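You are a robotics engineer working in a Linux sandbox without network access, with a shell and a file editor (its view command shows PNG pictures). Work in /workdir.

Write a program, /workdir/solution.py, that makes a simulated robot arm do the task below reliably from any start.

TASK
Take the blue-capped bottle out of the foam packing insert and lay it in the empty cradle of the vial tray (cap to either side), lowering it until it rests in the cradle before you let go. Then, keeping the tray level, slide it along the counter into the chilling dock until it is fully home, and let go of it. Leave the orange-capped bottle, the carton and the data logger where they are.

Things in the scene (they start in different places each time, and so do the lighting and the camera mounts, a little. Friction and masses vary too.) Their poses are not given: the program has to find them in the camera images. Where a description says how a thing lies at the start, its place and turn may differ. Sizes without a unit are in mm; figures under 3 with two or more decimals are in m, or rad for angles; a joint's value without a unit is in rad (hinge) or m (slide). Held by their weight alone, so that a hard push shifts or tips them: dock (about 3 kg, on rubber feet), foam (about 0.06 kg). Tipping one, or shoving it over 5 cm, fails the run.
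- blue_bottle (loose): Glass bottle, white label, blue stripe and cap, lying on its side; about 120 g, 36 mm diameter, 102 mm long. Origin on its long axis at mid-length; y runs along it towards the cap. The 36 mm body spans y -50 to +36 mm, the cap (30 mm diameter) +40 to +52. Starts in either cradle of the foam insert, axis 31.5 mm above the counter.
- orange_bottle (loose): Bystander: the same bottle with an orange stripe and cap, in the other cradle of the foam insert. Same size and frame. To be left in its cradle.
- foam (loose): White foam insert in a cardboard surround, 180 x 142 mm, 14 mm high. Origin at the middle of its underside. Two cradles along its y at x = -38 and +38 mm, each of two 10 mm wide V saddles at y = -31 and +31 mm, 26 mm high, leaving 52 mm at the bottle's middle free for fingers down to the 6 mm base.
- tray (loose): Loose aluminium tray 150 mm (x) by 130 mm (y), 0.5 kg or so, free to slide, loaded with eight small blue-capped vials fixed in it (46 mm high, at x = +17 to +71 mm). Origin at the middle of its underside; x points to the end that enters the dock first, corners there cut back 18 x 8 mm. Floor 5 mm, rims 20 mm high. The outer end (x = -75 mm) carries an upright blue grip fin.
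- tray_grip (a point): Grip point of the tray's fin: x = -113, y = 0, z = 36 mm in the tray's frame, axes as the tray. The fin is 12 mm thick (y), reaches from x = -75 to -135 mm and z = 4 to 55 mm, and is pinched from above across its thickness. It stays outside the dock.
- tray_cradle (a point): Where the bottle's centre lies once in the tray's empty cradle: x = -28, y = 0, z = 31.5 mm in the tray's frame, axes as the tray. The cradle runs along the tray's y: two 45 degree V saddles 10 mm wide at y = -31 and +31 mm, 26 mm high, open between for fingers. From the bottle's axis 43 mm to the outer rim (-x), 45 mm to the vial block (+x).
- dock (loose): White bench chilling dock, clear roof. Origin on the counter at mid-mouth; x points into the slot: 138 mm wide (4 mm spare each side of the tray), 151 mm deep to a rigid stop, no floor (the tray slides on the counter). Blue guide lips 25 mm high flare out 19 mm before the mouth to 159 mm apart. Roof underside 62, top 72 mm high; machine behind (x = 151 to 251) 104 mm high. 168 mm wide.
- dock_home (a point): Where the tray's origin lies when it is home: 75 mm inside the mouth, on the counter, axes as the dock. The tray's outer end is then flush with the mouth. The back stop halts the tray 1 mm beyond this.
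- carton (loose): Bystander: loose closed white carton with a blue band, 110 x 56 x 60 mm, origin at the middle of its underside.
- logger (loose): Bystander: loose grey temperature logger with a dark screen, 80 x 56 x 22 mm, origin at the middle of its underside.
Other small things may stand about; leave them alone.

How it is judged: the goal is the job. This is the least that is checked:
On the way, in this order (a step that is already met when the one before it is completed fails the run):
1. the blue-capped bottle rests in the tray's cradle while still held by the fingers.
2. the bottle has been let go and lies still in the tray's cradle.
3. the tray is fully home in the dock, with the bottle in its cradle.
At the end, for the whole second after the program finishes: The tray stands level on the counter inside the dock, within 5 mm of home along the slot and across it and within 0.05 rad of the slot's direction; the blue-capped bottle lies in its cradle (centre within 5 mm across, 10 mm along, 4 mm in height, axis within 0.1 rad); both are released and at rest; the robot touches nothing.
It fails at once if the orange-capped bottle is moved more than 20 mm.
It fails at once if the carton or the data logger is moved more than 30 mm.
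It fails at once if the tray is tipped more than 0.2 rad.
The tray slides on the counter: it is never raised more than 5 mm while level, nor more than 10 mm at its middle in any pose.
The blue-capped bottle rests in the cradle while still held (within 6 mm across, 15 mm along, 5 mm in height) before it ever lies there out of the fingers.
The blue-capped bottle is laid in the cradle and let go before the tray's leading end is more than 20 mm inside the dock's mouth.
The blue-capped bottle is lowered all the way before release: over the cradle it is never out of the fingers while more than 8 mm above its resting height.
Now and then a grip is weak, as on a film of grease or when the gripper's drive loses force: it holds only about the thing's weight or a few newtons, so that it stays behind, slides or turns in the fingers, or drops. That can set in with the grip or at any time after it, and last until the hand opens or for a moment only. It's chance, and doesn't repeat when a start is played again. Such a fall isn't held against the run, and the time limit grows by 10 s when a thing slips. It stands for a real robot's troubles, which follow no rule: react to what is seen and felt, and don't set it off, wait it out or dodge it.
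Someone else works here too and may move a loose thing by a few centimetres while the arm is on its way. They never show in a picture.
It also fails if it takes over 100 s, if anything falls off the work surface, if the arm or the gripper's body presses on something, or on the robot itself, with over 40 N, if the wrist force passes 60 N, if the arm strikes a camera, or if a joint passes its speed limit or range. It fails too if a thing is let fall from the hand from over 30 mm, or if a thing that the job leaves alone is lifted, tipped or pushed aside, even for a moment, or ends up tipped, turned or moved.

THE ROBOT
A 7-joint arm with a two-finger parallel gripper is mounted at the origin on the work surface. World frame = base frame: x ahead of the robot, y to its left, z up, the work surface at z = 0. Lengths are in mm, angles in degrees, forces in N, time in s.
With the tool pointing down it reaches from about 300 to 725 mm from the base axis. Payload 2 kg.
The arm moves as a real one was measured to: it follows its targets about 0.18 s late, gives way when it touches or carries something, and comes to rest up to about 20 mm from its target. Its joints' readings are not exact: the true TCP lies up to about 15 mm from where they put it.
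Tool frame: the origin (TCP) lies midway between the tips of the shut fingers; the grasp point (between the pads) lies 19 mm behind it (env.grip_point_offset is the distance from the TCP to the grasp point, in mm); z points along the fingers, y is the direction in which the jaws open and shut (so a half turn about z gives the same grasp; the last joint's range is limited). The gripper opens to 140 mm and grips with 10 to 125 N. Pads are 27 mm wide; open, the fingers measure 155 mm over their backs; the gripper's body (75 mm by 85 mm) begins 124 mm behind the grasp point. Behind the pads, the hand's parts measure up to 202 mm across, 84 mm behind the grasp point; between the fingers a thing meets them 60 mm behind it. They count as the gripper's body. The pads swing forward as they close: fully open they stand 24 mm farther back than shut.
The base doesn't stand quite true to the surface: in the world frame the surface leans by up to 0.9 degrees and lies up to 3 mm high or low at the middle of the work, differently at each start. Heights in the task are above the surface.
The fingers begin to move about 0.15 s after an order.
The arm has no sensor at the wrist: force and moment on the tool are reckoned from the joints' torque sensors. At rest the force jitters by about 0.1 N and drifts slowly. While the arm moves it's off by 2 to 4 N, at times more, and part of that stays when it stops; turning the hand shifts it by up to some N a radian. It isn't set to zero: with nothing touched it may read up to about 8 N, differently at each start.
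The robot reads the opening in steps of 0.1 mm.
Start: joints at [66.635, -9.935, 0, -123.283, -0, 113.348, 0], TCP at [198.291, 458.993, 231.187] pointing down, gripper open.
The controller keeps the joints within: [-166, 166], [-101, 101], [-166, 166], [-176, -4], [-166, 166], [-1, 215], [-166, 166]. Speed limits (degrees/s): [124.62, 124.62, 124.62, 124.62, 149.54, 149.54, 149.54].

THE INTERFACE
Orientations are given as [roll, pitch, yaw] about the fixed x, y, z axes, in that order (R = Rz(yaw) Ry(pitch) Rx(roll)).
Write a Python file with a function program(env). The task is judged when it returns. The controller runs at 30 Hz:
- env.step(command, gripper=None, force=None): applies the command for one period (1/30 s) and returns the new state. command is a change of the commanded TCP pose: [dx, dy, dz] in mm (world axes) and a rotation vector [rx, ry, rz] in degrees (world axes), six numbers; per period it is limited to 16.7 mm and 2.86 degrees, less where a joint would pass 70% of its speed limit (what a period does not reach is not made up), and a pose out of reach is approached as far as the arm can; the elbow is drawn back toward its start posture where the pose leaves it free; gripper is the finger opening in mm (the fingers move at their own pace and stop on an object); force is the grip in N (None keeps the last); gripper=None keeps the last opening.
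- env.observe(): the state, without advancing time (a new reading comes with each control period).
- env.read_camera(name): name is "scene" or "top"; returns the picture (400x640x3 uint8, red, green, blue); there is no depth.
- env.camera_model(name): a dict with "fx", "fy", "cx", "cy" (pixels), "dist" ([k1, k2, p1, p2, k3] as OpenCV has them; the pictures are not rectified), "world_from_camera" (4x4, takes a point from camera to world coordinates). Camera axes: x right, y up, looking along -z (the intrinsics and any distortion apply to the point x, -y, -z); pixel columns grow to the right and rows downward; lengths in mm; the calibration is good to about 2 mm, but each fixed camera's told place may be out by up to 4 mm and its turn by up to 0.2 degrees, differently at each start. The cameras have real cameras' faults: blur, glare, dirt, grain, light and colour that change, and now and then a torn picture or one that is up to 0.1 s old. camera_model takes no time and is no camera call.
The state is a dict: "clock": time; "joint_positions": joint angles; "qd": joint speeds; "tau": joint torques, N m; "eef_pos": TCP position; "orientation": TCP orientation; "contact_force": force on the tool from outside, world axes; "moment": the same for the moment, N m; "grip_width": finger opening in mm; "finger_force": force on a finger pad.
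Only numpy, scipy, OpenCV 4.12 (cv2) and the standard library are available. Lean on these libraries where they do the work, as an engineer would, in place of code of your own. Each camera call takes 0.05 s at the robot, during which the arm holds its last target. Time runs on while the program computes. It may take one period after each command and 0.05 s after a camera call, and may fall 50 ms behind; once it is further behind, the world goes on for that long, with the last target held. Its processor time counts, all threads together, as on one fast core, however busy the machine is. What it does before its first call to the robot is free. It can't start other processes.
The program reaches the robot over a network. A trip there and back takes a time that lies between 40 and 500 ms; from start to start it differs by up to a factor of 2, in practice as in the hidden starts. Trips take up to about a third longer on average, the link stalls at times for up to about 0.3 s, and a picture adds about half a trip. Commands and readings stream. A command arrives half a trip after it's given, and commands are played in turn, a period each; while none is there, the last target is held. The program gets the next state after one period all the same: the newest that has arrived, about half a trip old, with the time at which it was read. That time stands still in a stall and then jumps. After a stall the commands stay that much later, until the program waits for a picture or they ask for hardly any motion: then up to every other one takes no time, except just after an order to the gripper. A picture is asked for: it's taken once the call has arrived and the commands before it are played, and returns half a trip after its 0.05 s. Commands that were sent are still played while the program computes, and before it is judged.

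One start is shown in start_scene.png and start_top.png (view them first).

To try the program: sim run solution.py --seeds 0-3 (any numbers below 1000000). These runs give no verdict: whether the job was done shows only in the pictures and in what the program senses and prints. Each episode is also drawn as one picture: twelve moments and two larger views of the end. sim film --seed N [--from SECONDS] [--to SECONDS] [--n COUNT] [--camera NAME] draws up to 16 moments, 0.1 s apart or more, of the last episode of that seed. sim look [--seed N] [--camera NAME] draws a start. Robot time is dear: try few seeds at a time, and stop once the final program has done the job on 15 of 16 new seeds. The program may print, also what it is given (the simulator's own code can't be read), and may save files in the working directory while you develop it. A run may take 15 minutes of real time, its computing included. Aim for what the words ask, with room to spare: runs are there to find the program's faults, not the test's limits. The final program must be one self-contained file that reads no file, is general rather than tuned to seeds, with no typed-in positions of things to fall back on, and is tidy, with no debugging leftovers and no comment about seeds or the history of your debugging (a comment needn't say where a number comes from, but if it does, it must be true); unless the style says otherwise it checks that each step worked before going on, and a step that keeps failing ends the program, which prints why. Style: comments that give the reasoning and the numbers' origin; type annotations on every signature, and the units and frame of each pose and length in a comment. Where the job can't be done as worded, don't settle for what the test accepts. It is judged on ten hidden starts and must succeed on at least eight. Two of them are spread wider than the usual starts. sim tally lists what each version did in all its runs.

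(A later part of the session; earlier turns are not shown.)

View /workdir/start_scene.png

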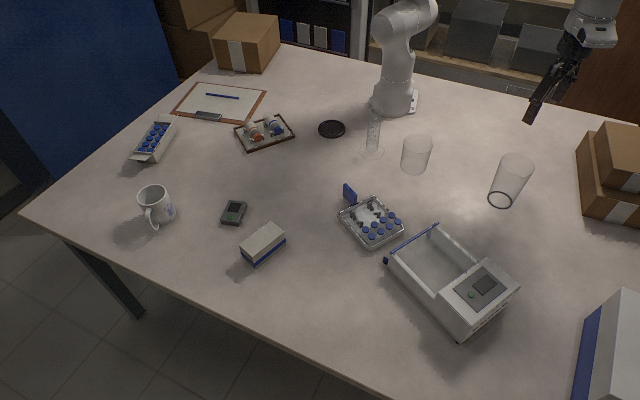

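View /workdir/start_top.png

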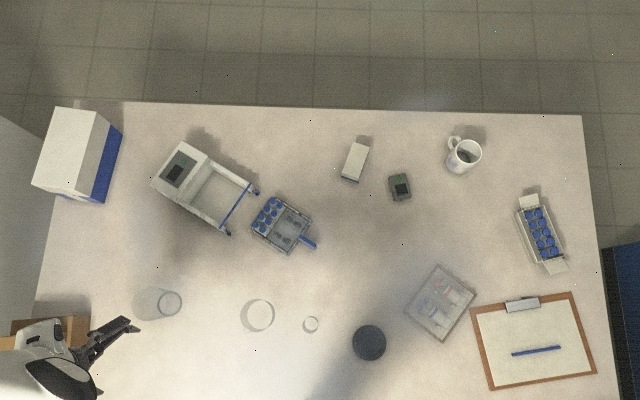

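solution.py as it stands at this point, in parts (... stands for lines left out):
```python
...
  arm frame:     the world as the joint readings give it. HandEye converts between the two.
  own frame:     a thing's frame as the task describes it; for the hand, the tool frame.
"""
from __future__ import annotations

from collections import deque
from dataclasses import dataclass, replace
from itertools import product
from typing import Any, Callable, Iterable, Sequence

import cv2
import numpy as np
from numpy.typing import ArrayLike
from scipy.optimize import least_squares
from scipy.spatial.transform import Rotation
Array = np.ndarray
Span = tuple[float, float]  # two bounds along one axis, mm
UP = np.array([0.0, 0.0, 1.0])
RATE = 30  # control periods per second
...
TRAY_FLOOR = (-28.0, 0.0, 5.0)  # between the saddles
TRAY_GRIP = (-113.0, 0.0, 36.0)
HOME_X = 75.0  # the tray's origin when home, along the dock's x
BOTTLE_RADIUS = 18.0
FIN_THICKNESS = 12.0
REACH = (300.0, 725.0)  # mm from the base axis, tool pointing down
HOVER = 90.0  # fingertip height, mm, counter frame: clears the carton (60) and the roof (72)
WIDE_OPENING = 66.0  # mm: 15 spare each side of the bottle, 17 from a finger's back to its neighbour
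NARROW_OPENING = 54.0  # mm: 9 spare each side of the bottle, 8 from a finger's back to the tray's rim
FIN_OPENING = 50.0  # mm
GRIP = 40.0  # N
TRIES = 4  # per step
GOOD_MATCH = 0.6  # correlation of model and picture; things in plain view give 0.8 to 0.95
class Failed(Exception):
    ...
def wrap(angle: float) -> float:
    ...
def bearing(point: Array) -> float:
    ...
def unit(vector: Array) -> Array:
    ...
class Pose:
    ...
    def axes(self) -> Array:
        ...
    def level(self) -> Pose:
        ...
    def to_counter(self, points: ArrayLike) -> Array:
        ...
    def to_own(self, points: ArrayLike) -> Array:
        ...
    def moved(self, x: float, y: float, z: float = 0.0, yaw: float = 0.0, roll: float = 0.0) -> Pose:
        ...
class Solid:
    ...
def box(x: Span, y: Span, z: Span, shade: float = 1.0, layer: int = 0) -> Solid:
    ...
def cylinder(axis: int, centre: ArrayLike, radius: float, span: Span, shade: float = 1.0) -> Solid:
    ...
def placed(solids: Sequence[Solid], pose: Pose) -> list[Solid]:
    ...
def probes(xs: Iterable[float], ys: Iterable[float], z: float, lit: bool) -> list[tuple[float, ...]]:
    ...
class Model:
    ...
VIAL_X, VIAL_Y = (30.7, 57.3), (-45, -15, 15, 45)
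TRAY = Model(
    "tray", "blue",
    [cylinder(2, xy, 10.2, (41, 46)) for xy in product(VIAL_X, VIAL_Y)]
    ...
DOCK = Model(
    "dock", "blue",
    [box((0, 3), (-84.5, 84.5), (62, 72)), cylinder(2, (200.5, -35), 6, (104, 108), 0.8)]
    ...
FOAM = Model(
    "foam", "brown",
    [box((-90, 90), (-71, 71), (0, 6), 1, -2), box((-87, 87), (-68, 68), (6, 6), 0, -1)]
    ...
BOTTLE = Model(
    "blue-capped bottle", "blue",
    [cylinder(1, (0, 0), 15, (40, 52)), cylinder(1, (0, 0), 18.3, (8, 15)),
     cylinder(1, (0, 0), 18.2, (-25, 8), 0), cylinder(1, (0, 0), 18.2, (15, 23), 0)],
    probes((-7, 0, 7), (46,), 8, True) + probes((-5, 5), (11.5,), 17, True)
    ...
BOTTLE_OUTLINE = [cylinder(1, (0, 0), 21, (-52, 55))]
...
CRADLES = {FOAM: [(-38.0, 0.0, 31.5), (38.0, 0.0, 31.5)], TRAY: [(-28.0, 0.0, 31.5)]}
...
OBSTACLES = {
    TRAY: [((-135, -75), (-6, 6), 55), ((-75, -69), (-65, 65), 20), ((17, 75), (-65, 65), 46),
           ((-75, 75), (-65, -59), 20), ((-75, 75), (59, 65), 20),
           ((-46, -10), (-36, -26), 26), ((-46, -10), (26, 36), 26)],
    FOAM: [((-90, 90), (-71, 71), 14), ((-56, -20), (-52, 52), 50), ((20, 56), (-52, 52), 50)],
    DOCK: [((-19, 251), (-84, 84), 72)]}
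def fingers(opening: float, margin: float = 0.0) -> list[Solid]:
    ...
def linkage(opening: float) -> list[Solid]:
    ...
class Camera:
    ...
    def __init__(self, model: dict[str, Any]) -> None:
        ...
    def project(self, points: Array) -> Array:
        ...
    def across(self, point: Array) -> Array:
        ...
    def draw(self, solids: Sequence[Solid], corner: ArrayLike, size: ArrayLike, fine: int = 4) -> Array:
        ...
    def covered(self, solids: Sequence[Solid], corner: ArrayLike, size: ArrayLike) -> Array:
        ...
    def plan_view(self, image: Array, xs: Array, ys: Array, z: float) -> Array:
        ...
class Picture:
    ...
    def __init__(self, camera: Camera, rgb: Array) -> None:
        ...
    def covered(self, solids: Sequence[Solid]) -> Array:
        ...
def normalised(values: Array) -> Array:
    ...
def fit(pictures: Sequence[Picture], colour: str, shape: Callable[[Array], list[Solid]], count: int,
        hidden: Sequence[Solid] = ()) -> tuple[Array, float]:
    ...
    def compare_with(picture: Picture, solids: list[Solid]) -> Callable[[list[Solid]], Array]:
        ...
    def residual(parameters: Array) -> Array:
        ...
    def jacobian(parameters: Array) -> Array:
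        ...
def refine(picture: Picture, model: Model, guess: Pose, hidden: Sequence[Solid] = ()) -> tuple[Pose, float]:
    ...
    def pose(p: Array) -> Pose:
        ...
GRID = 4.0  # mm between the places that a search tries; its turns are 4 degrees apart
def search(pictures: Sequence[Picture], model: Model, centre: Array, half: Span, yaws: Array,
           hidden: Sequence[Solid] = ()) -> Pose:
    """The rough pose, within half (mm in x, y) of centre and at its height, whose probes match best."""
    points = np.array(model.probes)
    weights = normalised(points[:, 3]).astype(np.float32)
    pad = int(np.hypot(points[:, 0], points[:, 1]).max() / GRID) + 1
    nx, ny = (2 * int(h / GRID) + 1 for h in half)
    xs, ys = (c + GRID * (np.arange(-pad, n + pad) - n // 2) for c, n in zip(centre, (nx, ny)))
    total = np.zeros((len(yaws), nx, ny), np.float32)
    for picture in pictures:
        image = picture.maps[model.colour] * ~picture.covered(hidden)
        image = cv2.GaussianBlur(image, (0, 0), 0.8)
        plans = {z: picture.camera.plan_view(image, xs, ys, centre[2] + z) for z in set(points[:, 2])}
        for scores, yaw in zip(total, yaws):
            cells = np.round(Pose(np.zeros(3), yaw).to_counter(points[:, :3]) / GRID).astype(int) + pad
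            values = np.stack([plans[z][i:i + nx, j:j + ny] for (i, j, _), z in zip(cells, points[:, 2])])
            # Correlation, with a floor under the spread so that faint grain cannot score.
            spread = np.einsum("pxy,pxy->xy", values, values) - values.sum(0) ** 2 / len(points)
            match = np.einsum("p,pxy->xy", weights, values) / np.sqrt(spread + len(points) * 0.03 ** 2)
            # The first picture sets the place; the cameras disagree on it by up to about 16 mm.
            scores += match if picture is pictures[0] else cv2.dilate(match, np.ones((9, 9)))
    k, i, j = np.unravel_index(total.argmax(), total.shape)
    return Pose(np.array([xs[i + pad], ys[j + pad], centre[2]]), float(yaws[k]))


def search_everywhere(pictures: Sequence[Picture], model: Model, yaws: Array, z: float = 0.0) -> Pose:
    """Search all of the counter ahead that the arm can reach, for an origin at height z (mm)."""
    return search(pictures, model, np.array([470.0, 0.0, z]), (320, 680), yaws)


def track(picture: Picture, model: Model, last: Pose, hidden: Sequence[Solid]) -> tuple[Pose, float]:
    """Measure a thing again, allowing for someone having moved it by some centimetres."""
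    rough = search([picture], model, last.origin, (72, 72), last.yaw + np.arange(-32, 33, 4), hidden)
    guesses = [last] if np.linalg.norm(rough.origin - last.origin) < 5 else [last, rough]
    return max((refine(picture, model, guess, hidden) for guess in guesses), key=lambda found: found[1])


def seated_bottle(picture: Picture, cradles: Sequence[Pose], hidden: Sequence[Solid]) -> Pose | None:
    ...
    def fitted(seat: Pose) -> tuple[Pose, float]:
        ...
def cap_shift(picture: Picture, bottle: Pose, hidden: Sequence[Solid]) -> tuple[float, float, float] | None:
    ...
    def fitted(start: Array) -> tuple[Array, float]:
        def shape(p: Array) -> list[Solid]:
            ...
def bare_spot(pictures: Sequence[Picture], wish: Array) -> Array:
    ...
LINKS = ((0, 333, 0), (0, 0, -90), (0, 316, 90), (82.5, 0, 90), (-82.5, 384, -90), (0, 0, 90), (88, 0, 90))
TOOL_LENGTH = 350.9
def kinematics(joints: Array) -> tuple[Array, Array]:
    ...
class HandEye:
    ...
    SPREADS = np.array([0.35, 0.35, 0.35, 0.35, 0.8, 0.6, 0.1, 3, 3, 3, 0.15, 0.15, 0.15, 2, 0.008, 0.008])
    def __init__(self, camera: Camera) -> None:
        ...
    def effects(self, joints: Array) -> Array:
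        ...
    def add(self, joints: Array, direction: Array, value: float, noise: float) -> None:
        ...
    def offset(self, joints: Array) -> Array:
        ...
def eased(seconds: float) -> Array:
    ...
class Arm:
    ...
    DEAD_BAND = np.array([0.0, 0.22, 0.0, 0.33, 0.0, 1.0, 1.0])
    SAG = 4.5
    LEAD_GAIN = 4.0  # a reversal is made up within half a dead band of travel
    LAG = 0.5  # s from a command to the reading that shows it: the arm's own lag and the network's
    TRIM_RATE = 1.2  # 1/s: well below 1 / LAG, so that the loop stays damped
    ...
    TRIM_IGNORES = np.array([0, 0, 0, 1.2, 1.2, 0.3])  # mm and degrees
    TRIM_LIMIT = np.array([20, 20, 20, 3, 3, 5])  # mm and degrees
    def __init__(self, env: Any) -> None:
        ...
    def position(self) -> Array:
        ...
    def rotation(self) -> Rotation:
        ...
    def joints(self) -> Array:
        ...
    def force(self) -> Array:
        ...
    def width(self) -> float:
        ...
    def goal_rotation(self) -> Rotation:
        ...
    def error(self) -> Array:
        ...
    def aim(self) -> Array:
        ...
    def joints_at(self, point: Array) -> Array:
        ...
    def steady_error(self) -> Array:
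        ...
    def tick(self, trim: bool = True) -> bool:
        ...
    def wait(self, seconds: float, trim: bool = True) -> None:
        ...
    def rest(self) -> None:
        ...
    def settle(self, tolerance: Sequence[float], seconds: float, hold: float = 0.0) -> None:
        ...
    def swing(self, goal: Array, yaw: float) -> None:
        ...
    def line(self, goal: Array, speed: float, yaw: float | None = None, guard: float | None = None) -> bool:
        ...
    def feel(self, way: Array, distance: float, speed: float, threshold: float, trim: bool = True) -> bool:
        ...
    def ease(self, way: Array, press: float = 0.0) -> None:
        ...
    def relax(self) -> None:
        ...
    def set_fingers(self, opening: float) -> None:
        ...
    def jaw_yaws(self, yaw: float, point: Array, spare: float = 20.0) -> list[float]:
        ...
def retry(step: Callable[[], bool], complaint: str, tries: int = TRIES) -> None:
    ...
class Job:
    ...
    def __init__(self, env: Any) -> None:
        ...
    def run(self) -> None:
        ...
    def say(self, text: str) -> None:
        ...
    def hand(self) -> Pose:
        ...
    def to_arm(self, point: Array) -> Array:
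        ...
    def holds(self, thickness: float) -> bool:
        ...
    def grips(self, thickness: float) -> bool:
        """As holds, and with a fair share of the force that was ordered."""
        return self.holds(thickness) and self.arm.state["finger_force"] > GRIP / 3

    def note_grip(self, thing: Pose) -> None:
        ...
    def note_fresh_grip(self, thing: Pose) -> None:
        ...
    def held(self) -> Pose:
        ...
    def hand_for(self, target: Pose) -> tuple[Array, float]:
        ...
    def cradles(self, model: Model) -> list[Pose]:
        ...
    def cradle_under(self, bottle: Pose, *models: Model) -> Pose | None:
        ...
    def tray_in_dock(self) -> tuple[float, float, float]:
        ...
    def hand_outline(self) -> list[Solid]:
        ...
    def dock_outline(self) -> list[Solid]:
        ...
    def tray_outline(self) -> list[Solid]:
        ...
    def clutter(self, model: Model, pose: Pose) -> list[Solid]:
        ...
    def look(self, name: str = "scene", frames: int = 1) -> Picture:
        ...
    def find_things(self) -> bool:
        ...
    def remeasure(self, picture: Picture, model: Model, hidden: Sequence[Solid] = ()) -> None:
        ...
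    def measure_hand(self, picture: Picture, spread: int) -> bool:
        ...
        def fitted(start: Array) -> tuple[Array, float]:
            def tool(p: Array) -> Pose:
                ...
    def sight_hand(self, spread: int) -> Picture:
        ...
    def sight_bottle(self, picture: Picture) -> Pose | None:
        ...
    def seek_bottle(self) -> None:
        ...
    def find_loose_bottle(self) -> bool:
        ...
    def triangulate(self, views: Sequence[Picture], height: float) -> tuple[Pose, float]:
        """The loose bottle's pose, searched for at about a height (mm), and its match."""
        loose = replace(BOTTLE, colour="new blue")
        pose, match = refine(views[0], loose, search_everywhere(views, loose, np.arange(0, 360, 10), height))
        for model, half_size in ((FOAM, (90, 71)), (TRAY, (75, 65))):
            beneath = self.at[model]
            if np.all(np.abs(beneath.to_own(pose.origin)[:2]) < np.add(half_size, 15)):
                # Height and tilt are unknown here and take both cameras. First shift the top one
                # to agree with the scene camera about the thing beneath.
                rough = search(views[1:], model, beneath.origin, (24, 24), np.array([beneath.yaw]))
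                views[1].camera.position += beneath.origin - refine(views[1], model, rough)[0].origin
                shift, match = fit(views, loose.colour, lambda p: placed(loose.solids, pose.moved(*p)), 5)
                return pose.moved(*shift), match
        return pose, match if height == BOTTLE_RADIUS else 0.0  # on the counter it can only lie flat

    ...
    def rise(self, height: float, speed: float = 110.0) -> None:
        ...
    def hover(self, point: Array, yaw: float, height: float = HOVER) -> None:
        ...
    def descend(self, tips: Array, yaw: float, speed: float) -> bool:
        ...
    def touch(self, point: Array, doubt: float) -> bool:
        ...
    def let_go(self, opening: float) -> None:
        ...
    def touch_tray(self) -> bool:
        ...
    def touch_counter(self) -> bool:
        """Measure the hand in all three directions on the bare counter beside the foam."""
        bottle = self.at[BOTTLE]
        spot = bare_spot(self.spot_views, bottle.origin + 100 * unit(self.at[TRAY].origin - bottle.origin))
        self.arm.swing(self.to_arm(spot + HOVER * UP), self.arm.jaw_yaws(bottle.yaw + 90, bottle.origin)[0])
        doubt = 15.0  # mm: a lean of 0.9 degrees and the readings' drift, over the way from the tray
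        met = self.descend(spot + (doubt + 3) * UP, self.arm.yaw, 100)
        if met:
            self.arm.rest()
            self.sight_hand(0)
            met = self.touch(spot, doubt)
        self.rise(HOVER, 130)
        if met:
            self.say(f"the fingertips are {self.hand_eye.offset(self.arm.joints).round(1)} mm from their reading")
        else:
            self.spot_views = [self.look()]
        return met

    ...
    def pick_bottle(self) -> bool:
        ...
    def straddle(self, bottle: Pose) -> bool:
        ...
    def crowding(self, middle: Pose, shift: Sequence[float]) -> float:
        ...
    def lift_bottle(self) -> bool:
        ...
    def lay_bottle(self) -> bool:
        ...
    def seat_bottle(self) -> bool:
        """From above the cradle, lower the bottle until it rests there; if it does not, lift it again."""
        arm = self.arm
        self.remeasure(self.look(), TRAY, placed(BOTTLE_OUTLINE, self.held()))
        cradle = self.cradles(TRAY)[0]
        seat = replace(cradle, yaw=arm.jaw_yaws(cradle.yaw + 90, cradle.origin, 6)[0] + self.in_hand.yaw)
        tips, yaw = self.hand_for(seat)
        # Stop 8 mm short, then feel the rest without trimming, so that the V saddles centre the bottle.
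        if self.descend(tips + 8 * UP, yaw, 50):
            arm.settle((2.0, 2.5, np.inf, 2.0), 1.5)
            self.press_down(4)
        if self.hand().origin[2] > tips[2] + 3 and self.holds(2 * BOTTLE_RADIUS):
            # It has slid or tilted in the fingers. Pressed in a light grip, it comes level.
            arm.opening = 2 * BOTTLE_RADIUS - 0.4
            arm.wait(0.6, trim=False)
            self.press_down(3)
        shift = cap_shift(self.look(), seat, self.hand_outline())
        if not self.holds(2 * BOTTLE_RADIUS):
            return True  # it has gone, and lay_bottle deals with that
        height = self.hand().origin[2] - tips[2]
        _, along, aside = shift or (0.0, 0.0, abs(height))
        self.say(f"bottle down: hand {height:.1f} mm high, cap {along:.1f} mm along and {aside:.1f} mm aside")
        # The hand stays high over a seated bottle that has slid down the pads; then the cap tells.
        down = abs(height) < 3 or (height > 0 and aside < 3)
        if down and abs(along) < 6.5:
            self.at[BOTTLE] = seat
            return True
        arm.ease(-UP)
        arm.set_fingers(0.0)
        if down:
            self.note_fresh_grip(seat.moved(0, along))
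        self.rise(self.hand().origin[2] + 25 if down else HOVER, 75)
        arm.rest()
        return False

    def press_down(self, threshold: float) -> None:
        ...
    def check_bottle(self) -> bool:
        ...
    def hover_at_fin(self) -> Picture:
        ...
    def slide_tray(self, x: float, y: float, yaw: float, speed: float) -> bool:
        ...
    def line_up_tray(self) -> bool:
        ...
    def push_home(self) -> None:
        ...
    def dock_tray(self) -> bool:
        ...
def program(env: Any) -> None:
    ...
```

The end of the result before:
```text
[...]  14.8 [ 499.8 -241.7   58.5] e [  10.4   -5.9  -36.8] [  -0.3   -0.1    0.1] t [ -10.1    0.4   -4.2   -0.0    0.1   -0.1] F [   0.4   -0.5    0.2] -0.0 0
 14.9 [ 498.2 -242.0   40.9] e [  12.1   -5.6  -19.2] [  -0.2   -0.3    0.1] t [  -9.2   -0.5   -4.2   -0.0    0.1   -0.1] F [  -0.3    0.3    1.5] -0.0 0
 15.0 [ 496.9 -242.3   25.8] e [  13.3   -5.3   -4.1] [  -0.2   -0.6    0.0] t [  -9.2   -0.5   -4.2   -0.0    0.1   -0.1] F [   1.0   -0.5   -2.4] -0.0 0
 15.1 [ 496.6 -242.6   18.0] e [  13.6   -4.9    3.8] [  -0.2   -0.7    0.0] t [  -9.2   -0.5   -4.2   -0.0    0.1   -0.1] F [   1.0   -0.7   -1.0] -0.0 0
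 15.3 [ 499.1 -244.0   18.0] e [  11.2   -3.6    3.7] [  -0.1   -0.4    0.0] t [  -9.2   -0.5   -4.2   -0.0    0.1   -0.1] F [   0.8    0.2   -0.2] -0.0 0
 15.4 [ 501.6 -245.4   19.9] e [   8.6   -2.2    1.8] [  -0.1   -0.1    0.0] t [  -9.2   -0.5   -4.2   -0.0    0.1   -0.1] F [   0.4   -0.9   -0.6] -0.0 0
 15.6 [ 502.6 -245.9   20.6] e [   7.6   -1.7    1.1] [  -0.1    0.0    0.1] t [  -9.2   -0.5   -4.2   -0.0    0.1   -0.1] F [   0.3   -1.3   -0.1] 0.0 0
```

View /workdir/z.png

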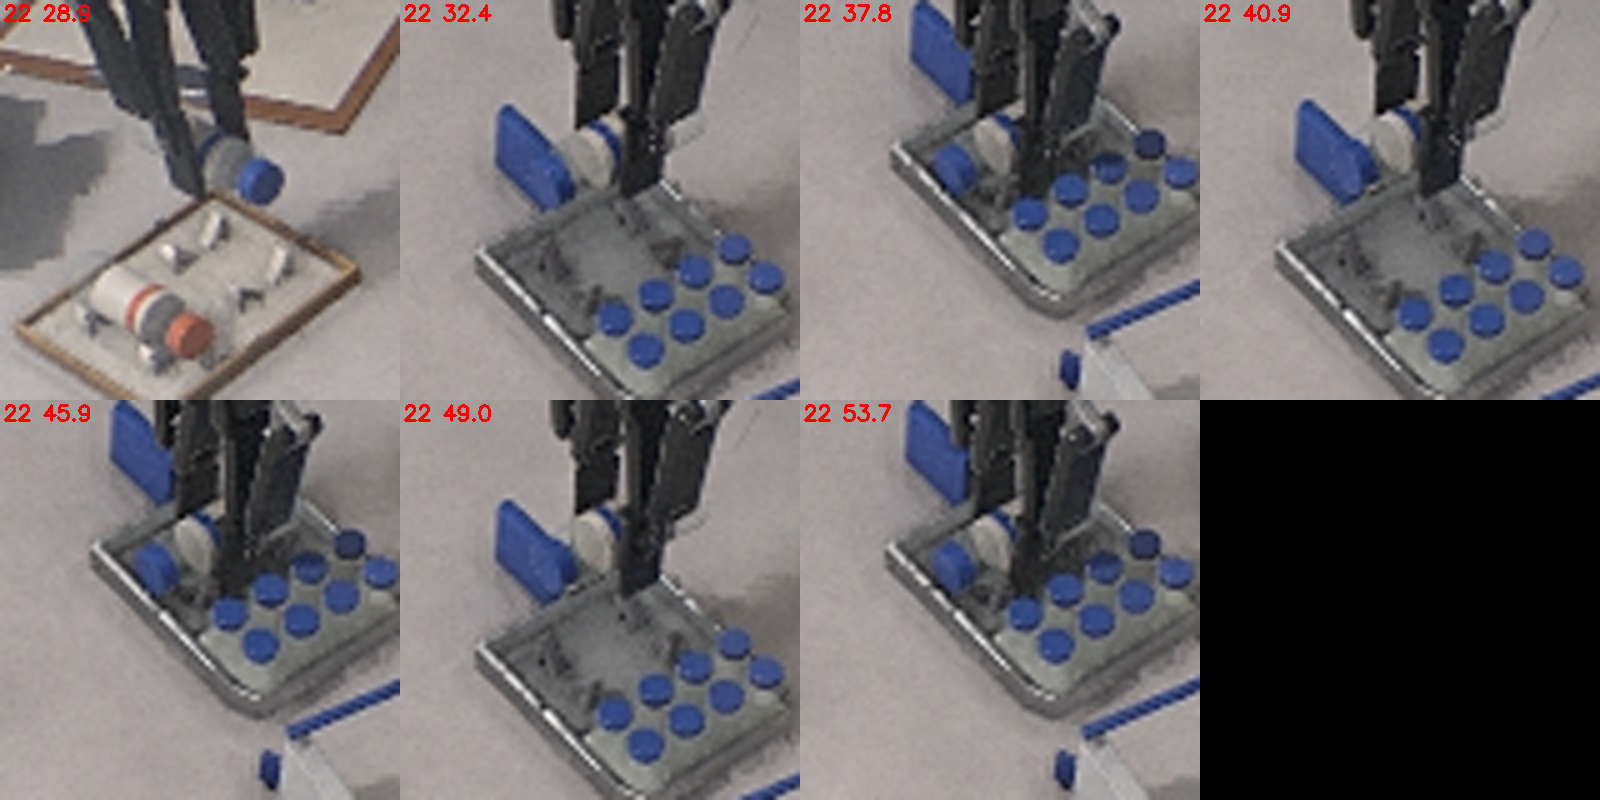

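```bash
cd /workdir && export OMP_NUM_THREADS=1; cat > p10.py <<'E'
s=open('solution.py').read()
def R(a,b):
    global s
    assert s.count(a)==1,(s.count(a),a)
    s=s.replace(a,b)
R('''"""As holds, and with a fair share of the force that was ordered."""''','''"""As holds, and with most of the force that was ordered."""''')
R('''["finger_force"] > GRIP / 3''','''["finger_force"] > 0.7 * GRIP''')
R('''shift or (0.0, 0.0, abs(height))''','''shift or (0.0, 0.0, height)''')
R('''        # The hand stays high over a seated bottle that has slid down the pads; then the cap tells.
        down = abs(height) < 3 or (height > 0 and aside < 3)
''','''        # The hand ends high or low at a seated bottle that has slid along the pads; then the cap tells.
        down = abs(height) < 3 or aside < 3
''')
R('''        met = self.descend(spot + (doubt + 3) * UP, self.arm.yaw, 100)
''','''        met = self.arm.line(self.to_arm(spot + (doubt + 3) * UP), 80, guard=10)
''')
open('solution.py','w').write(s)
E
python3 p10.py; sed -i 's/finger_force.\]>20/finger_force'"'"']>10/g' f1.py; cat >> f1.py <<'E'
class Job(Job):
    # test rig: first set the bottle down flush against the side of the tray or the foam
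    def lay_bottle(s):
        if MODE in('flushT','flushF') and not hasattr(s,'_f'):
            s._f=1;a=s.arm
            if MODE=='flushT': t=s.at[TRAY].moved(-15,-88,18,90)
            else:
                F=s.at[FOAM];sg=np.sign(F.to_own(s.at[TRAY].origin)[1]);t=F.moved(0,sg*93,18,90)
            t=replace(t,yaw=a.jaw_yaws(t.yaw+90,t.origin)[0]+s.in_hand.yaw)
            tips,yaw=s.hand_for(t);s.hover(tips,yaw);s.descend(tips+23*UP,yaw,50);a.settle((2,1.5,3,2),2,.5);a.set_fingers(42);s.rise(HOVER);s.say('RIG dropped');s.seek_bottle();return False
        return super().lay_bottle()
E
for m in flushT:27 tray:25; do (cat solution.py tail.py f1.py; echo "MODE='${m%:*}'") > devf.py; sim run devf.py --seeds ${m#*:} | grep -v "track\|hand True"; done
```

```text
seed 27: ran (85.18 s, 2.86 s of it while the program computed)
  peaks (forces smoothed over 0.04 s; joint_speed as a share of its limit): {'wrist_N': 10.84, 'joint_speed': 0.57}
  printed:
      1.3 s  tray at [605.  24.] mm, 43.5 degrees, match 0.97
      1.3 s  dock at [686. 108.] mm, 53.8 degrees, match 0.96
      1.3 s  foam at [ 391. -258.] mm, 153.2 degrees, match 0.96
     10.3      descend True wander [7.  3.8]
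     17.7 s  the fingertips are [ 1.7 12.2 -3.7] mm from their reading
     22.2      descend True wander [2.  3.3]
     24.3      gripped err [-0.2 -0.1 -0.5] [-0.6 -0.2  0.1] 33.9 40
               cap [ 2.4 -1.4  2.2]
     26.2 s  bottle lifted
     31.1      descend True wander [1.6 3.7]
     34.1 s  RIG dropped
     40.5 s  the bottle is at [656. -51.  18.] mm
     48.1      descend True wander [1.2 2.3]
     51.6      descend True wander [1.  6.2]
     55.3      gripped err [-2.9 -3.4  1.9] [-0.5  0.   0.1] 33.7 41
               cap [2.6 2.7 1.5]
     57.3 s  bottle lifted
     62.6      descend True wander [2.3 1.5]
               cap [4.6 4.5 1.2]
     64.8 s  bottle down: hand 1.1 mm high, cap 4.5 mm along and 1.2 mm aside
     68.6 s  the bottle lies [ 0.  -2.9  0. ] mm from the cradle's middle
     70.2      descend True wander [1.  5.8]
     72.3      gripped err [ 0.2 -0.8 -1.7] [-0.5 -0.1 -0.3] 10.9 39
     74.3 s  lined up: -116.8, -2.7 mm, -1.4 degrees in the dock's frame
     83.4 s  let go: the tray is -0.2 mm along, -0.6 mm across and -0.5 degrees from home
    DONE
    saved 23
seed 27 drawn, picture: /workdir/pics/film_38_27.png
1 run
seed 25: ran (86.66 s, 3.38 s of it while the program computed)
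  peaks (forces smoothed over 0.04 s; joint_speed as a share of its limit): {'wrist_N': 15.35, 'joint_speed': 0.65}
  printed:
      1.6 s  tray at [518.  88.] mm, 63.0 degrees, match 0.97
      1.6 s  dock at [582. 209.] mm, 54.5 degrees, match 0.95
      1.6 s  foam at [ 529. -430.] mm, 171.0 degrees, match 0.94
      8.8      descend True wander [2.8 0.6]
     17.2 s  the fingertips are [-4.6  5.7 -5.4] mm from their reading
     22.7      descend True wander [0.7 4.4]
     25.9      gripped err [-0.3  0.5  0.2] [-0.5  0.2 -0.4] 34.0 40
     30.0 s  no firm grip on the bottle: letting go
     34.8      descend True wander [1.3 1.3]
     36.4      gripped err [ 0.4 -0.2  1. ] [-1.2 -0.3 -0.3] 33.9 40
               cap [ 2.  -2.3  0.9]
     38.5 s  bottle lifted
    FAULT 40.7667
     41.5 s  the bottle has dropped
     46.8 s  the bottle is at [495.  68.  32.] mm
     54.0      descend True wander [1.8 0.4]
     56.4      gripped err [ 0.3  0.3 -1.6] [ 0.6 -0.2 -0.2] 34.0 41
               cap [2.1 2.3 0.6]
     58.5 s  bottle lifted
     61.9      descend True wander [1.2 0.3]
               cap [0. 0. 0.]
     63.6 s  bottle down: hand 2.3 mm high, cap 0.0 mm along and 0.0 mm aside
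     67.8 s  the bottle lies [-0.   0.9  0. ] mm from the cradle's middle
     70.1      descend True wander [4.  4.3]
     72.2      gripped err [-0.5  0.  -1.4] [ 0.3 -0.3 -0.4] 10.9 40
     74.6 s  lined up: -124.0, -12.0 mm, -2.0 degrees in the dock's frame
     75.9 s  lined up: -123.2, 0.8 mm, -0.0 degrees in the dock's frame
     85.0 s  let go: the tray is -1.0 mm along, 0.1 mm across and -0.6 degrees from home
    DONE
    saved 24
seed 25 drawn, picture: /workdir/pics/film_39_25.png
1 run
```

```bash
cd /workdir && export OMP_NUM_THREADS=1; python3 - <<'E'
import pickle,numpy as np
for k in range(14,25):
    log,pics,*_=pickle.load(open(f'd/run{k}.pkl','rb'))
    o=[]
    for n in('tray','dock','foam'):
        P=[(p[2]['clock'],p[3][n]) for p in pics if n in p[3]]
        o.append((n,[(round(t1),round(float(np.linalg.norm((b[0]-a[0])[:2])))) for (t0,a),(t1,b) in zip(P,P[1:]) if np.linalg.norm((b[0]-a[0])[:2])>3]))
    ff=np.array([(l[0]['finger_force'],l[0]['grip_width']) for l in log if l[4]==0 and l[0]['grip_width']>5 and l[0]['finger_force']>1])
    print(k,o,(ff[:,0]<30).sum())
E
cat > f2.py <<'E'
class Job(Job):
    # test rig: stale beliefs, as if things had been moved after they were last seen
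    def find_things(s):
        r=super().find_things()
        s.at[TRAY]=s.at[TRAY].moved(-15,28,yaw=8); s.at[DOCK]=s.at[DOCK].moved(20,-25,yaw=-8)
        F=s.at[FOAM];b=F.to_own(s.at[BOTTLE].origin);s.at[FOAM]=F.moved(30,-22,yaw=12);s.at[BOTTLE]=Pose(s.at[FOAM].to_counter(b),s.at[BOTTLE].yaw+12)
        return r
    def lay_bottle(s):
        s.at[TRAY]=s.at[TRAY].moved(25,-25,yaw=-10); return super().lay_bottle()
    def check_bottle(s):
        s.at[TRAY]=s.at[TRAY].moved(-20,25,yaw=10); return super().check_bottle()
E
cat solution.py tail.py f2.py > devf.py; sim run devf.py --seeds 28-29
```

```text
14 [('tray', [(45, 14), (54, 198)]), ('dock', []), ('foam', [])] 0
15 [('tray', [(43, 25), (52, 201)]), ('dock', []), ('foam', [])] 1
16 [('tray', [(45, 16), (46, 7), (54, 199)]), ('dock', []), ('foam', [])] 0
17 [('tray', [(48, 25), (57, 195)]), ('dock', []), ('foam', [])] 0
18 [('tray', []), ('dock', []), ('foam', [])] 24
19 [('tray', [(63, 201)]), ('dock', []), ('foam', [])] 232
20 [('tray', [(48, 4), (58, 212), (67, 21)]), ('dock', []), ('foam', [])] 0
21 [('tray', [(68, 10), (76, 195)]), ('dock', []), ('foam', [])] 0
22 [('tray', []), ('dock', []), ('foam', [])] 1007
23 [('tray', [(74, 14), (83, 191)]), ('dock', []), ('foam', [(46, 3)])] 33
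24 [('tray', [(75, 15), (76, 8), (85, 199)]), ('dock', []), ('foam', [])] 129
seed 28: ran (59.06 s, 3.4 s of it while the program computed)
  peaks (forces smoothed over 0.04 s; joint_speed as a share of its limit): {'wrist_N': 9.56, 'joint_speed': 0.65}
  printed:
      1.2 s  tray at [492. 215.] mm, 61.1 degrees, match 0.97
      1.2 s  dock at [575. 321.] mm, 46.9 degrees, match 0.94
      1.2 s  foam at [ 464. -347.] mm, 0.3 degrees, match 0.97
      5.9      hand True [448. 184. 127.] [-2.5  9.7  1.5]
               track tray [ 10.9 -29.9] -8.2 0.97
      8.9      descend True wander [1.6 0.7]
     14.6      hand True [ 529. -166.   17.] [1.9 0.2 0.1]
     16.4 s  the fingertips are [-2.3 11.3 -5. ] mm from their reading
     18.6      hand True [ 526. -364.   88.] [-0.3 -0.5  0.1]
               track foam [-24.2  27.7] -12.2 0.72
     21.9      descend True wander [4.6 3. ]
     24.5      gripped err [ 0.5 -0.5 -0.5] [-0.7 -0.1 -0.3] 34.0 40
               cap [ 2.5 -2.9  0.3]
     26.4 s  bottle lifted
               track tray [-28.5  20.1] 10.1 0.96
     33.2      descend True wander [2.9 3.9]
               cap [4.  4.6 0.6]
     36.9 s  bottle down: hand 2.9 mm high, cap 4.6 mm along and 0.6 mm aside
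     40.9      hand True [424. 109.  91.] [-0.1 -0.2  0.1]
               track tray [ 15. -28.] -10.1 0.97
               track dock [-23.2  22. ] 8.1 0.94
     40.9 s  the bottle lies [-0.  -2.9  0. ] mm from the cradle's middle
     43.4      descend True wander [2.1 0.7]
     44.6      gripped err [-4.1 -3.3  1.2] [ 0.3  0.3 -0.6] 10.7 39
               track tray [ 1.3 -3. ] -1.3 0.98
               track dock [0. 0.] 0.0 0.94
     47.1 s  lined up: -124.6, -9.7 mm, -2.0 degrees in the dock's frame
               track tray [-0.4  0.9] -0.1 0.98
               track dock [0. 0.] 0.0 0.94
     48.4 s  lined up: -125.6, -0.0 mm, -0.5 degrees in the dock's frame
     57.4      hand True [551. 295.  90.] [ 0.4 -0.2 -0.2]
               track tray [-1.6  0.3] -0.1 0.9
               track dock [ 0.2 -0.3] 0.1 0.92
     57.4 s  let go: the tray is -0.4 mm along, 0.9 mm across and -0.4 degrees from home
    DONE
    saved 26
seed 29: ran (3.78 s, 1.0 s of it while the program computed)
  peaks (forces smoothed over 0.04 s; joint_speed as a share of its limit): {'wrist_N': 0.29, 'joint_speed': 0.0}
  printed:
      1.4 s  tray at [516.  99.] mm, 47.2 degrees, match 0.92
      1.4 s  dock at [ 571. -658.] mm, 107.6 degrees, match 0.52
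    ,   0.],
           [  1., -69.,  62.],
           [  1., -84.,   0.],
           [  1., -84.,  62.],
           [ 30., -69.,   0.],
           [ 30., -69.,  62.],
           [ 30., -84.,   0.],
           [ 30., -84.,  62.]]), shade=0, layer=0), Solid(corners=array([[ 1., 69.,  0.],
           [ 1., 69., 62.],
           [ 1., 84.,  0.],
           [ 1., 84., 62.],
           [30., 69.,  0.],
           [30., 69., 62.],
           [30., 84.,  0.],
           [30., 84., 62.]]), shade=0, layer=0)], probes=[(2, -75, 70, 1.0), (2, -50, 70, 1.0), (2, -25, 70, 1.0), (2, 0, 70, 1.0), (2, 25, 70, 1.0), (2, 50, 70, 1.0), (2, 75, 70, 1.0), (-14, -75, 70, 0.0), (-14, -50, 70, 0.0), (-14, -25, 70, 0.0), (-14, 0, 70, 0.0), (-14, 25, 70, 0.0), (-14, 50, 70, 0.0), (-14, 75, 70, 0.0), (18, -75, 70, 0.0), (18, -50, 70, 0.0), (18, -25, 70, 0.0), (18, 0, 70, 0.0), (18, 25, 70, 0.0), (18, 50, 70, 0.0), (18, 75, 70, 0.0), (2, -100, 70, 0.0), (2, 100, 70, 0.0)])
    
    saved 25
seed 28 drawn, picture: /workdir/pics/film_41_28.png
seed 29 drawn, picture: /workdir/pics/film_41_29.png
2 run
```

```bash
cd /workdir && export OMP_NUM_THREADS=1; python3 - <<'E'
import pickle,numpy as np,cv2,solution as S
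log,pics,ms,mt=pickle.load(open('d/run25.pkl','rb'))
sc=np.median([p[1] for p in pics[:3]],0).astype(np.uint8);tp=pics[3][1]
V=[S.Picture(S.Camera(ms),sc),S.Picture(S.Camera(mt),tp)]
b=lambda v:cv2.cvtColor(np.clip(v.maps['blue']*700,0,255).astype(np.uint8),cv2.COLOR_GRAY2BGR)
cv2.imwrite('z.png',np.vstack([np.hstack([sc[:,:,::-1],tp[:,:,::-1]]),np.hstack([b(V[0]),b(V[1])])]))
E
cat off1.py cap.py
```

View /workdir/z.png

```text
import solution as S, numpy as np, cv2, time
from util import load
class Env:
    grip_point_offset=18.8
    def __init__(s,d): s.d=d; s.i=0
    def observe(s): return dict(clock=0.,eef_pos=np.array([198,458,229.]),orientation=np.array([180,0,66.6]),grip_width=140.,contact_force=np.zeros(3))
    def step(s,*a,**k): return s.observe()
    def camera_model(s,n): return s.d[n+'_m']
    def read_camera(s,n): s.i+=1; return s.d[n][s.i%3]
if __name__=='__main__':
  ims=[]
  for k in range(12):
    d=load(k);t=time.process_time();j=S.Job(Env(d));j.find_things();j.foam,j.tray,j.bottle=[j.at[m] for m in(S.FOAM,S.TRAY,S.BOTTLE)];print(k,'bottle',j.foam.to_own(j.bottle.origin).round(1),round(j.bottle.yaw),np.round(j.tray_in_dock(),1),round(time.process_time()-t,2))
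    c=j.tray.to_counter(S.TRAY_FLOOR);w=S.unit(j.bottle.origin-c);im=d['top'][0][:,:,::-1].copy()
    for p in(j.bottle.origin-100*w,):
        s=S.bare_spot(j.first_views,p);uv=j.cameras['top'].project(s)[0];cv2.circle(im,tuple(uv.astype(int)),19,(0,0,255))
    ims.append(im[110:350,170:510])
  cv2.imwrite('z.png',np.vstack([np.hstack(ims[i*4:i*4+4]) for i in range(3)]))
import numpy as np, cv2, pickle, time, os
def program(env):
    out={}
    s=env.observe()
    for n in ("scene","top"):
        out[n+"_m"]=env.camera_model(n)
        out[n]=[]
    for i in range(3):
        for n in ("scene","top"):
            out[n].append(env.read_camera(n))
    k=len([f for f in os.listdir("d") if f.startswith("cap")])
    pickle.dump(out,open(f"d/cap{k}.pkl","wb"))
    print(k, env.observe()["clock"])
```

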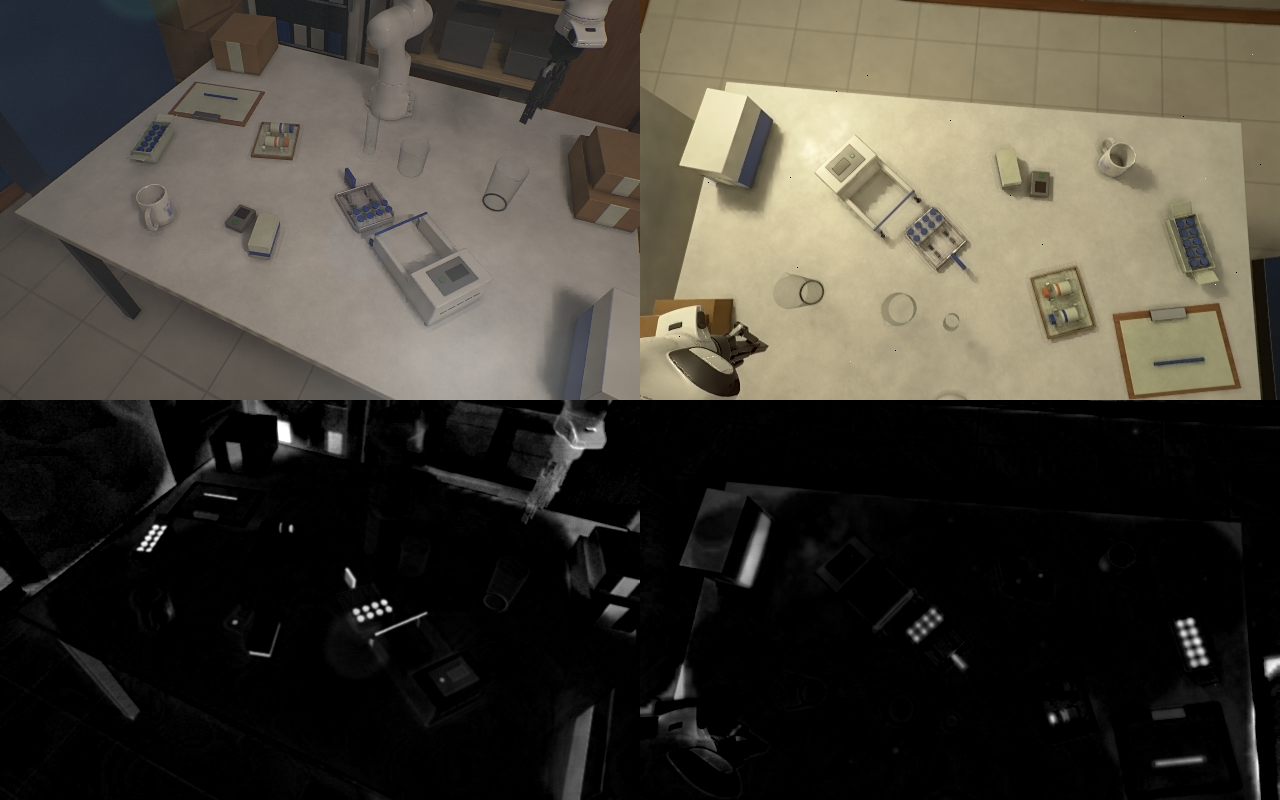

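```bash
cd /workdir && export OMP_NUM_THREADS=1; cat > cap2.py <<'E'
import pickle, os
def program(env):
    out={n+"_m":env.camera_model(n) for n in ("scene","top")}
    out["scene"]=[env.read_camera("scene") for i in range(3)]
    out["top"]=[env.read_camera("top")]*3
    k=int(abs(out["scene_m"]["world_from_camera"][0][3])*1000)%100000
    pickle.dump(out,open(f"d/c2_{k}.pkl","wb")); print(k)
E
sim run cap2.py --seeds 30-59 | grep -v "peaks\|printed\|drawn" | paste - - | awk '{print $2,$4,$NF}' | tr '\n' ';'
cat > p11.py <<'E'
s=open('solution.py').read()
def R(a,b):
    global s
    assert s.count(a)==1,(s.count(a),a)
    s=s.replace(a,b)
R("Iterable, Sequence","Iterable, Iterator, Sequence")
R("import product","import islice, product")
R('''           hidden: Sequence[Solid] = ()) -> Pose:
    """The rough pose, within half (mm in x, y) of centre and at its height, whose probes match best."""''','''           hidden: Sequence[Solid] = ()) -> Iterator[Pose]:
    """Rough poses within half (mm in x, y) of centre and at its height, by how well the probes match."""''')
R('''    k, i, j = np.unravel_index(total.argmax(), total.shape)
    return Pose(np.array([xs[i + pad], ys[j + pad], centre[2]]), float(yaws[k]))
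''','''    while True:
        k, i, j = np.unravel_index(total.argmax(), total.shape)
        yield Pose(np.array([xs[i + pad], ys[j + pad], centre[2]]), float(yaws[k]))
        total[:, max(i - 6, 0):i + 7, max(j - 6, 0):j + 7] = -np.inf  # the next lies over 24 mm away
''')
R('''z: float = 0.0) -> Pose:
    """Search all''','''z: float = 0.0) -> Iterator[Pose]:
    """Search all''')
R("rough = search([picture], model, last.origin, (72, 72), last.yaw + np.arange(-32, 33, 4), hidden)","rough = next(search([picture], model, last.origin, (72, 72), last.yaw + np.arange(-32, 33, 4), hidden))")
R("rough = search(views[1:], model, beneath.origin, (24, 24), np.array([beneath.yaw]))","rough = next(search(views[1:], model, beneath.origin, (24, 24), np.array([beneath.yaw])))")
open('solution.py','w').write(s)
E
python3 p11.py
cat > off3.py <<'E'
import solution as S, numpy as np, pickle, glob, cv2
from itertools import islice
from off1 import Env
from multiprocessing import Pool
def all_caps():
    D={f[2:-4]:pickle.load(open(f,'rb')) for f in sorted(glob.glob('d/cap*.pkl')+glob.glob('d/c2_*.pkl'))}
    for k in (14,15,16,17,19,20,22,23,25,26):
        log,pics,ms,mt=pickle.load(open(f'd/run{k}.pkl','rb'));D[f'run{k}']=dict(scene_m=ms,top_m=mt,scene=[p[1] for p in pics[:3]],top=[pics[3][1]]*3)
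    return D
def one(a):
    k,d=a;j=S.Job(Env(d));V=[j.look('scene',3),j.look('top')];o=f'{k:9s}'
    for m in(S.TRAY,S.DOCK,S.FOAM):
        yaws=(np.arange(0,360,4) if m is S.TRAY else np.arange(0,180,4) if m is S.FOAM else j.at[S.TRAY].yaw+np.arange(-88,89,4))
        C=[S.refine(V[0],m,r,j.clutter(m,r)) for r in islice(S.search_everywhere(V,m,yaws),5)]
        b=max(C,key=lambda c:c[1])[0];j.at[m]=b
        o+=' | '+' '.join(f"{c[1]*100:2.0f}"+('*' if np.linalg.norm(c[0].origin-b.origin)<5 else ' ') for c in C)+f' {b.origin[0]:4.0f},{b.origin[1]:4.0f},{b.yaw:3.0f}'
    b=S.seated_bottle(V[0],j.cradles(S.FOAM),[])
    return o+f" {None if b is None else j.at[S.FOAM].to_own(b.origin).round(1)[:2]} {np.round(j.tray_in_dock())}"
if __name__=='__main__':
    with Pool(4) as P: print('\n'.join(P.map(one,all_caps().items())))
E
echo; python3 off3.py
```

```text
30: (2.67 3113;31: (2.83 7610;32: (3.02 37475;33: (2.48 41269;34: (2.44 13664;35: (2.74 33729;36: (3.14 31220;37: (2.79 38083;38: (3.05 98965;39: (2.73 23384;40: (2.75 46560;41: (2.51 5448;42: (2.4 15775;43: (2.45 24341;44: (2.43 35100;45: (2.75 25136;46: (2.78 10186;47: (2.84 8873;48: (2.58 46214;49: (2.33 13724;50: (2.5 26037;51: (2.45 6918;52: (2.99 39057;53: (2.38 38922;54: (2.67 43051;55: (2.57 23685;56: (2.57 31211;57: (2.84 36779;58: (2.45 26702;59: (2.87 21151;run  run;
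c2_10186  | 94* 56  63  38  64   592,  16, 68 | 93* 72  18  76  52   628, 131, 60 | 96* 77  29  40  65   500,-216,164 [-38.    4.7] [-117.  -26.    8.]
c2_13664  | 96* 53  69  69  36   479, 164, 74 | 97* 64  25  21  63   554, 267, 61 | 97* 26  27  79  41   454,-279,  3 [-38.  -5.] [-126.   16.   12.]
c2_13724  | 95* 55  71  67  36   598,  42, 76 | 95* 76  75  44  52   630, 164, 61 | 96* 78  27  55  68   424,-255,  7 [38. -5.] [-122.  -31.   15.]
c2_15775  | 97* 53  73  69  34   499, 122, 71 | 95* 61  65  50  45   586, 228, 62 | 98* 27  77  38  49   440,-304, -2 [-38.    0.6] [-134.   28.    9.]
c2_21151  | 97* 55  67  69  34   585,  48, 69 | 95* 88  77  53  46   645, 169, 55 | 93* 34  80  29  39   410,-146,  1 [38.  -4.5] [-133.  -20.   14.]
c2_23384  | 95* 55  35  70  33   511, 213, 44 | 96* 69  69  52  51   597, 303, 53 | 77  94* 39  44  63   428,-257, 23 [-38.   -4.6] [-123.   16.   -9.]
c2_23685  | 94* 53  64  34  35   535, 246, 65 | 94* 69  55  44  70   626, 336, 51 | 98* 31  79  31  54   546,-339,  9 [38.  -2.3] [-127.   15.   14.]
c2_24341  | 93* 57  62  36  32   593,  87, 57 | 93* 71  68  51  44   630, 208, 65 | 97* 78  30  45  42   478,-280,176 [38.   2.8] [-125.  -17.   -8.]
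c2_25136  | 94* 65  56  36  35   561,  24, 67 | 92* 75  52  52  44   630, 131, 65 | 94* 27  78   9  38   536,-273, 35 [-38.  -1.] [-126.   17.    2.]
c2_26037  | 91* 53  65  62  38   544, 176, 70 | 96* 66  67  15  68   599, 295, 69 | 96* 19  30  76  30   543,-261,162 [38.   5.5] [-131.    8.    1.]
c2_26702  | 92* 49  66  69  34   504, 282, 38 | 95* 66  54  44  68   560, 388, 51 | 97* 77  46  63  68   485,-154, 18 [-38.   -2.6] [-118.  -23.  -12.]
c2_3113   | 96* 54  67  39  38   488, 260, 46 | 96* 65  65  62  22   566, 353, 60 | 95* 76  27  40  66   449,-338,160 [-38.    0.2] [-120.   21.  -13.]
c2_31211  | 95* 52  66  34  34   562, 159, 58 | 95* 67  57  46  52   606, 278, 63 | 93* 32  72  36  47   573,-347,  4 [-38.   -6.3] [-125.  -16.   -5.]
c2_31220  | 97* 52  68  42  67   501,  54, 67 | 95* 81  72  20  52   570, 154, 55 | 98* 78  56  26  66   365,-225, 17 [38.  -1.6] [-122.    0.   11.]
c2_33729  | 93* 48  71  35  35   527,  44, 80 | 95* 76  53  51  57   548, 179, 68 | 91* 78  28  46  65   489,-354,167 [38.   2.8] [-133.  -31.   12.]
c2_35100  | 90* 55  60  36  61   489, 207, 62 | 83* 65  53  70  43   556, 323, 68 | 97* 79  44  27  67   507,-330,158 [-38.   -1.8] [-132.   20.   -6.]
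c2_36779  | 91* 54  37  62  35   529, 152, 60 | 93* 74  53  42  53   586, 268, 54 | 90* 49  17  48  34   477,-374,  1 [38.  -4.3] [-127.  -22.    7.]
c2_37475  | 89* 53  36  33  61   486, 194, 58 | 54  91* 53  44  42   579, 277, 54 | 97* 22  44  81  25   621,-257, 10 [-38.    1.8] [-122.   26.    5.]
c2_38083  | 92* 55  35  35  36   508, 226, 47 | 56  55  41  39  95*  566, 342, 62 | 87* 79  28  51  42   361,-375,167 [-38.   -0.1] [-129.   -3.  -15.]
c2_38922  | 94* 54  69  66  38   568,  43, 73 | 96* 67  67  22  43   628, 164, 68 | 94* 27  31  74  40   619,-234,178 [-38.    1.1] [-134.   11.    5.]
c2_39057  | 92* 62  52  48  33   558, 170, 30 | 96* 20  79  52  18   664, 240, 46 | 93* 34  77  32  64   474,-278,  4 [-38.   -6.6] [-124.   27.  -16.]
c2_41269  | 95* 53  35  34  68   516, 259, 52 | 95* 66  45  55  72   586, 362, 52 | 97* 78  30  39  66   423,-279,172 [38.   2.8] [-124.   -9.    1.]
c2_43051  | 87* 42  35  33  70   527, 213, 46 | 89* 52  89* 45  59   592, 330, 59 | 92* 77  28  63  47   438,-351,176 [38.   5.6] [-134.   -4.  -13.]
c2_46214  | 94* 48  65  33  32   492, 111, 62 | 93* 54  74  66  41   568, 209, 62 | 97* 79  32  67  48   471,-230,  9 [-38.   -2.4] [-122.   22.   -0.]
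c2_46560  | 87* 58  34  34  33   508, 138, 41 | 90* 56  38  77  18   610, 211, 48 | 98* 55  17  81  26   468,-330,148 [-38.    0.5] [-122.   26.   -7.]
c2_5448   | 96* 56  66  35  34   601, 111, 68 | 95* 67  69  45  51   644, 223, 65 | 98* 78  31  39  67   446,-231, 33 [38. -4.] [-120.   -8.    3.]
c2_6918   | 88* 48  36  34  56   605,   3, 58 | 84* 52  51  44  71   664, 110, 51 | 97* 36  78  29  27   458,-354,165 [-38.    2.6] [-120.  -21.    7.]
c2_7610   | 92* 57  65  34  66   619, -23, 46 | 89* 51  71  44  85   658,  93, 57 | 95* 49  77  28  19   426,-320, 15 [-38.   -5.2] [-119.  -30.  -11.]
c2_8873   | 97* 53  65  35  34   493, 197, 59 | 96* 52  45  50  75   561, 292, 49 | 97* 37  75  40  51   600,-197, 40 [38.   0.3] [-116.  -12.   11.]
c2_98965  | 98* 58  65  44  32   633,  66, 60 | 94* 72  67  47  44   667, 182, 60 | 94* 76  32  66  42   392,-287, -1 [-38.   -0.8] [-118.  -28.   -0.]
cap0      | 93* 63  56  36  36   525, 169, 53 | 93* 57  41  74  53   625, 238, 47 | 98* 45  30  78  38   549,-251,157 [-38.    1.6] [-119.   26.    7.]
cap1      | 94* 50  66  35  34   511, 163, 64 | 92* 62  56  51  48   556, 285, 68 | 96* 77  26  52  27   573,-296, 26 [-38.  -0.] [-130.   -4.   -4.]
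cap10     | 93* 55  65  35  37   563,  81, 60 | 96* 78  53  44  77   627, 191, 50 | 95* 77  30  14  41   439,-334,148 [38.   0.8] [-125.  -22.   10.]
cap11     | 94* 55  35  67  35   489, 219, 34 | 96* 53  42  23  21   596, 299, 47 | 96* 46  79  36  66   518,-365,  1 [-38.   -3.5] [-131.   24.  -13.]
cap2      | 89* 63  63  38  34   518, 151, 33 | 89* 54  78  81  39   609, 232, 49 | 93* 28  80  28  57   570,-235,170 [-38.   -0.3] [-122.   15.  -16.]
cap3      | 90* 61  36  36  38   551,  98, 48 | 90* 52  46  77  73   613, 216, 60 | 94* 88* 80  31  26   455,-285,170 [38.   1.4] [-133.   -6.  -12.]
cap4      | 92* 52  33  33  64   536, 192, 37 | 90* 55  70  50  14   613, 289, 48 | 97* 80  51  33  69   544,-345, 16 [-38.   -0.4] [-124.   -7.  -11.]
cap5      | 90* 60  62  37  36   538, 109, 38 | 94* 75  71  53  42   613, 220, 53 | 93* 40  77  28  53   453,-321,156 [-38.    1.6] [-135.   -7.  -16.]
cap6      | 92* 49  36  35  72   538, 233, 49 | 91* 65  45  56  55   610, 324, 55 | 93* 77  13  35  67   504,-312, 34 [38.  -4.6] [-116.    7.   -6.]
cap7      | 96* 50  50  36  34   445, 265, 61 | 96* 64  62  52  44   541, 354, 51 | 95* 78  24  29  53   568,-361,163 [38.   2.3] [-129.   20.   10.]
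cap8      | 91* 50  63  32  32   505, 279, 59 | 95* 61  54  34  22   551, 389, 64 | 94* 31  74  26  33   431,-387,155 [38.   6.6] [-119.   -7.   -5.]
cap9      | 95* 55  66  72  35   517, 239, 77 | 90* 56  42  62  38   592, 339, 64 | 98* 47  78  34  47   531,-363,143 [-38.   -0.1] [-122.   24.   13.]
run14     | 96* 57  34  35  41   491, 176, 39 | 95* 15  53  45  72   587, 254, 49 | 98* 43  28  78  47   597,-293,166 [-38.   1.] [-122.   21.  -10.]
run15     | 94* 52  68  35  35   500, 168, 71 | 94* 73  54  44  72   586, 265, 61 | 98* 80  29  38  67   510,-196,  5 [-38.   -2.9] [-127.   29.   10.]
run16     | 78* 54  52  34  32   543, 122, 72 | 93* 74  68  54  42   589, 245, 58 | 95* 80  25  55  70   542,-250,  6 [38. -7.] [-128.  -26.   14.]
run17     | 94* 57  34  34  49   517,  60, 35 | 92* 54  51  46  44   622, 133, 48 | 98* 19  76  31  49   531,-265,  2 [38. -5.] [-124.   30.  -13.]
run19     | 92* 58  36  35  64   506,  62, 44 | 93* 89  52  44  77   574, 165, 58 | 95* 27  27  55  80   611,-304,  8 [38.  -3.2] [-123.    2.  -14.]
run20     | 89* 50  69  87* 35   535, 149, 51 | 89* 56  43  50  60   592, 253, 62 | 94* 78  27  16  66   549,-219, 14 [-38.   -1.7] [-118.    2.  -12.]
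run22     | 97* 53  70  70  36   518,  88, 63 | 95* 78  16  20  73   582, 209, 55 | 94* 74  35  43  63   529,-430,171 [38.   0.1] [-136.  -18.    8.]
run23     | 97* 65  35  33  67   605,  24, 44 | 96* 79  21  53  85   686, 108, 54 | 96* 20  56  78  27   391,-258,153 [-38.    3.5] [-115.   16.  -10.]
run25     | 92* 53  35  33  33   516,  99, 47 | 52  93* 44  43  54   576, 222, 52 | 96* 77  31  40  47   352,-299, 19 [-38.    1.8] [-134.  -29.   -5.]
run26     | 97* 52  69  35  32   492, 215, 61 | 94* 20  18  68  71   575, 321, 47 | 97* 77  30  40  18   464,-347,  0 [38.  -2.3] [-134.  -12.   14.]
```

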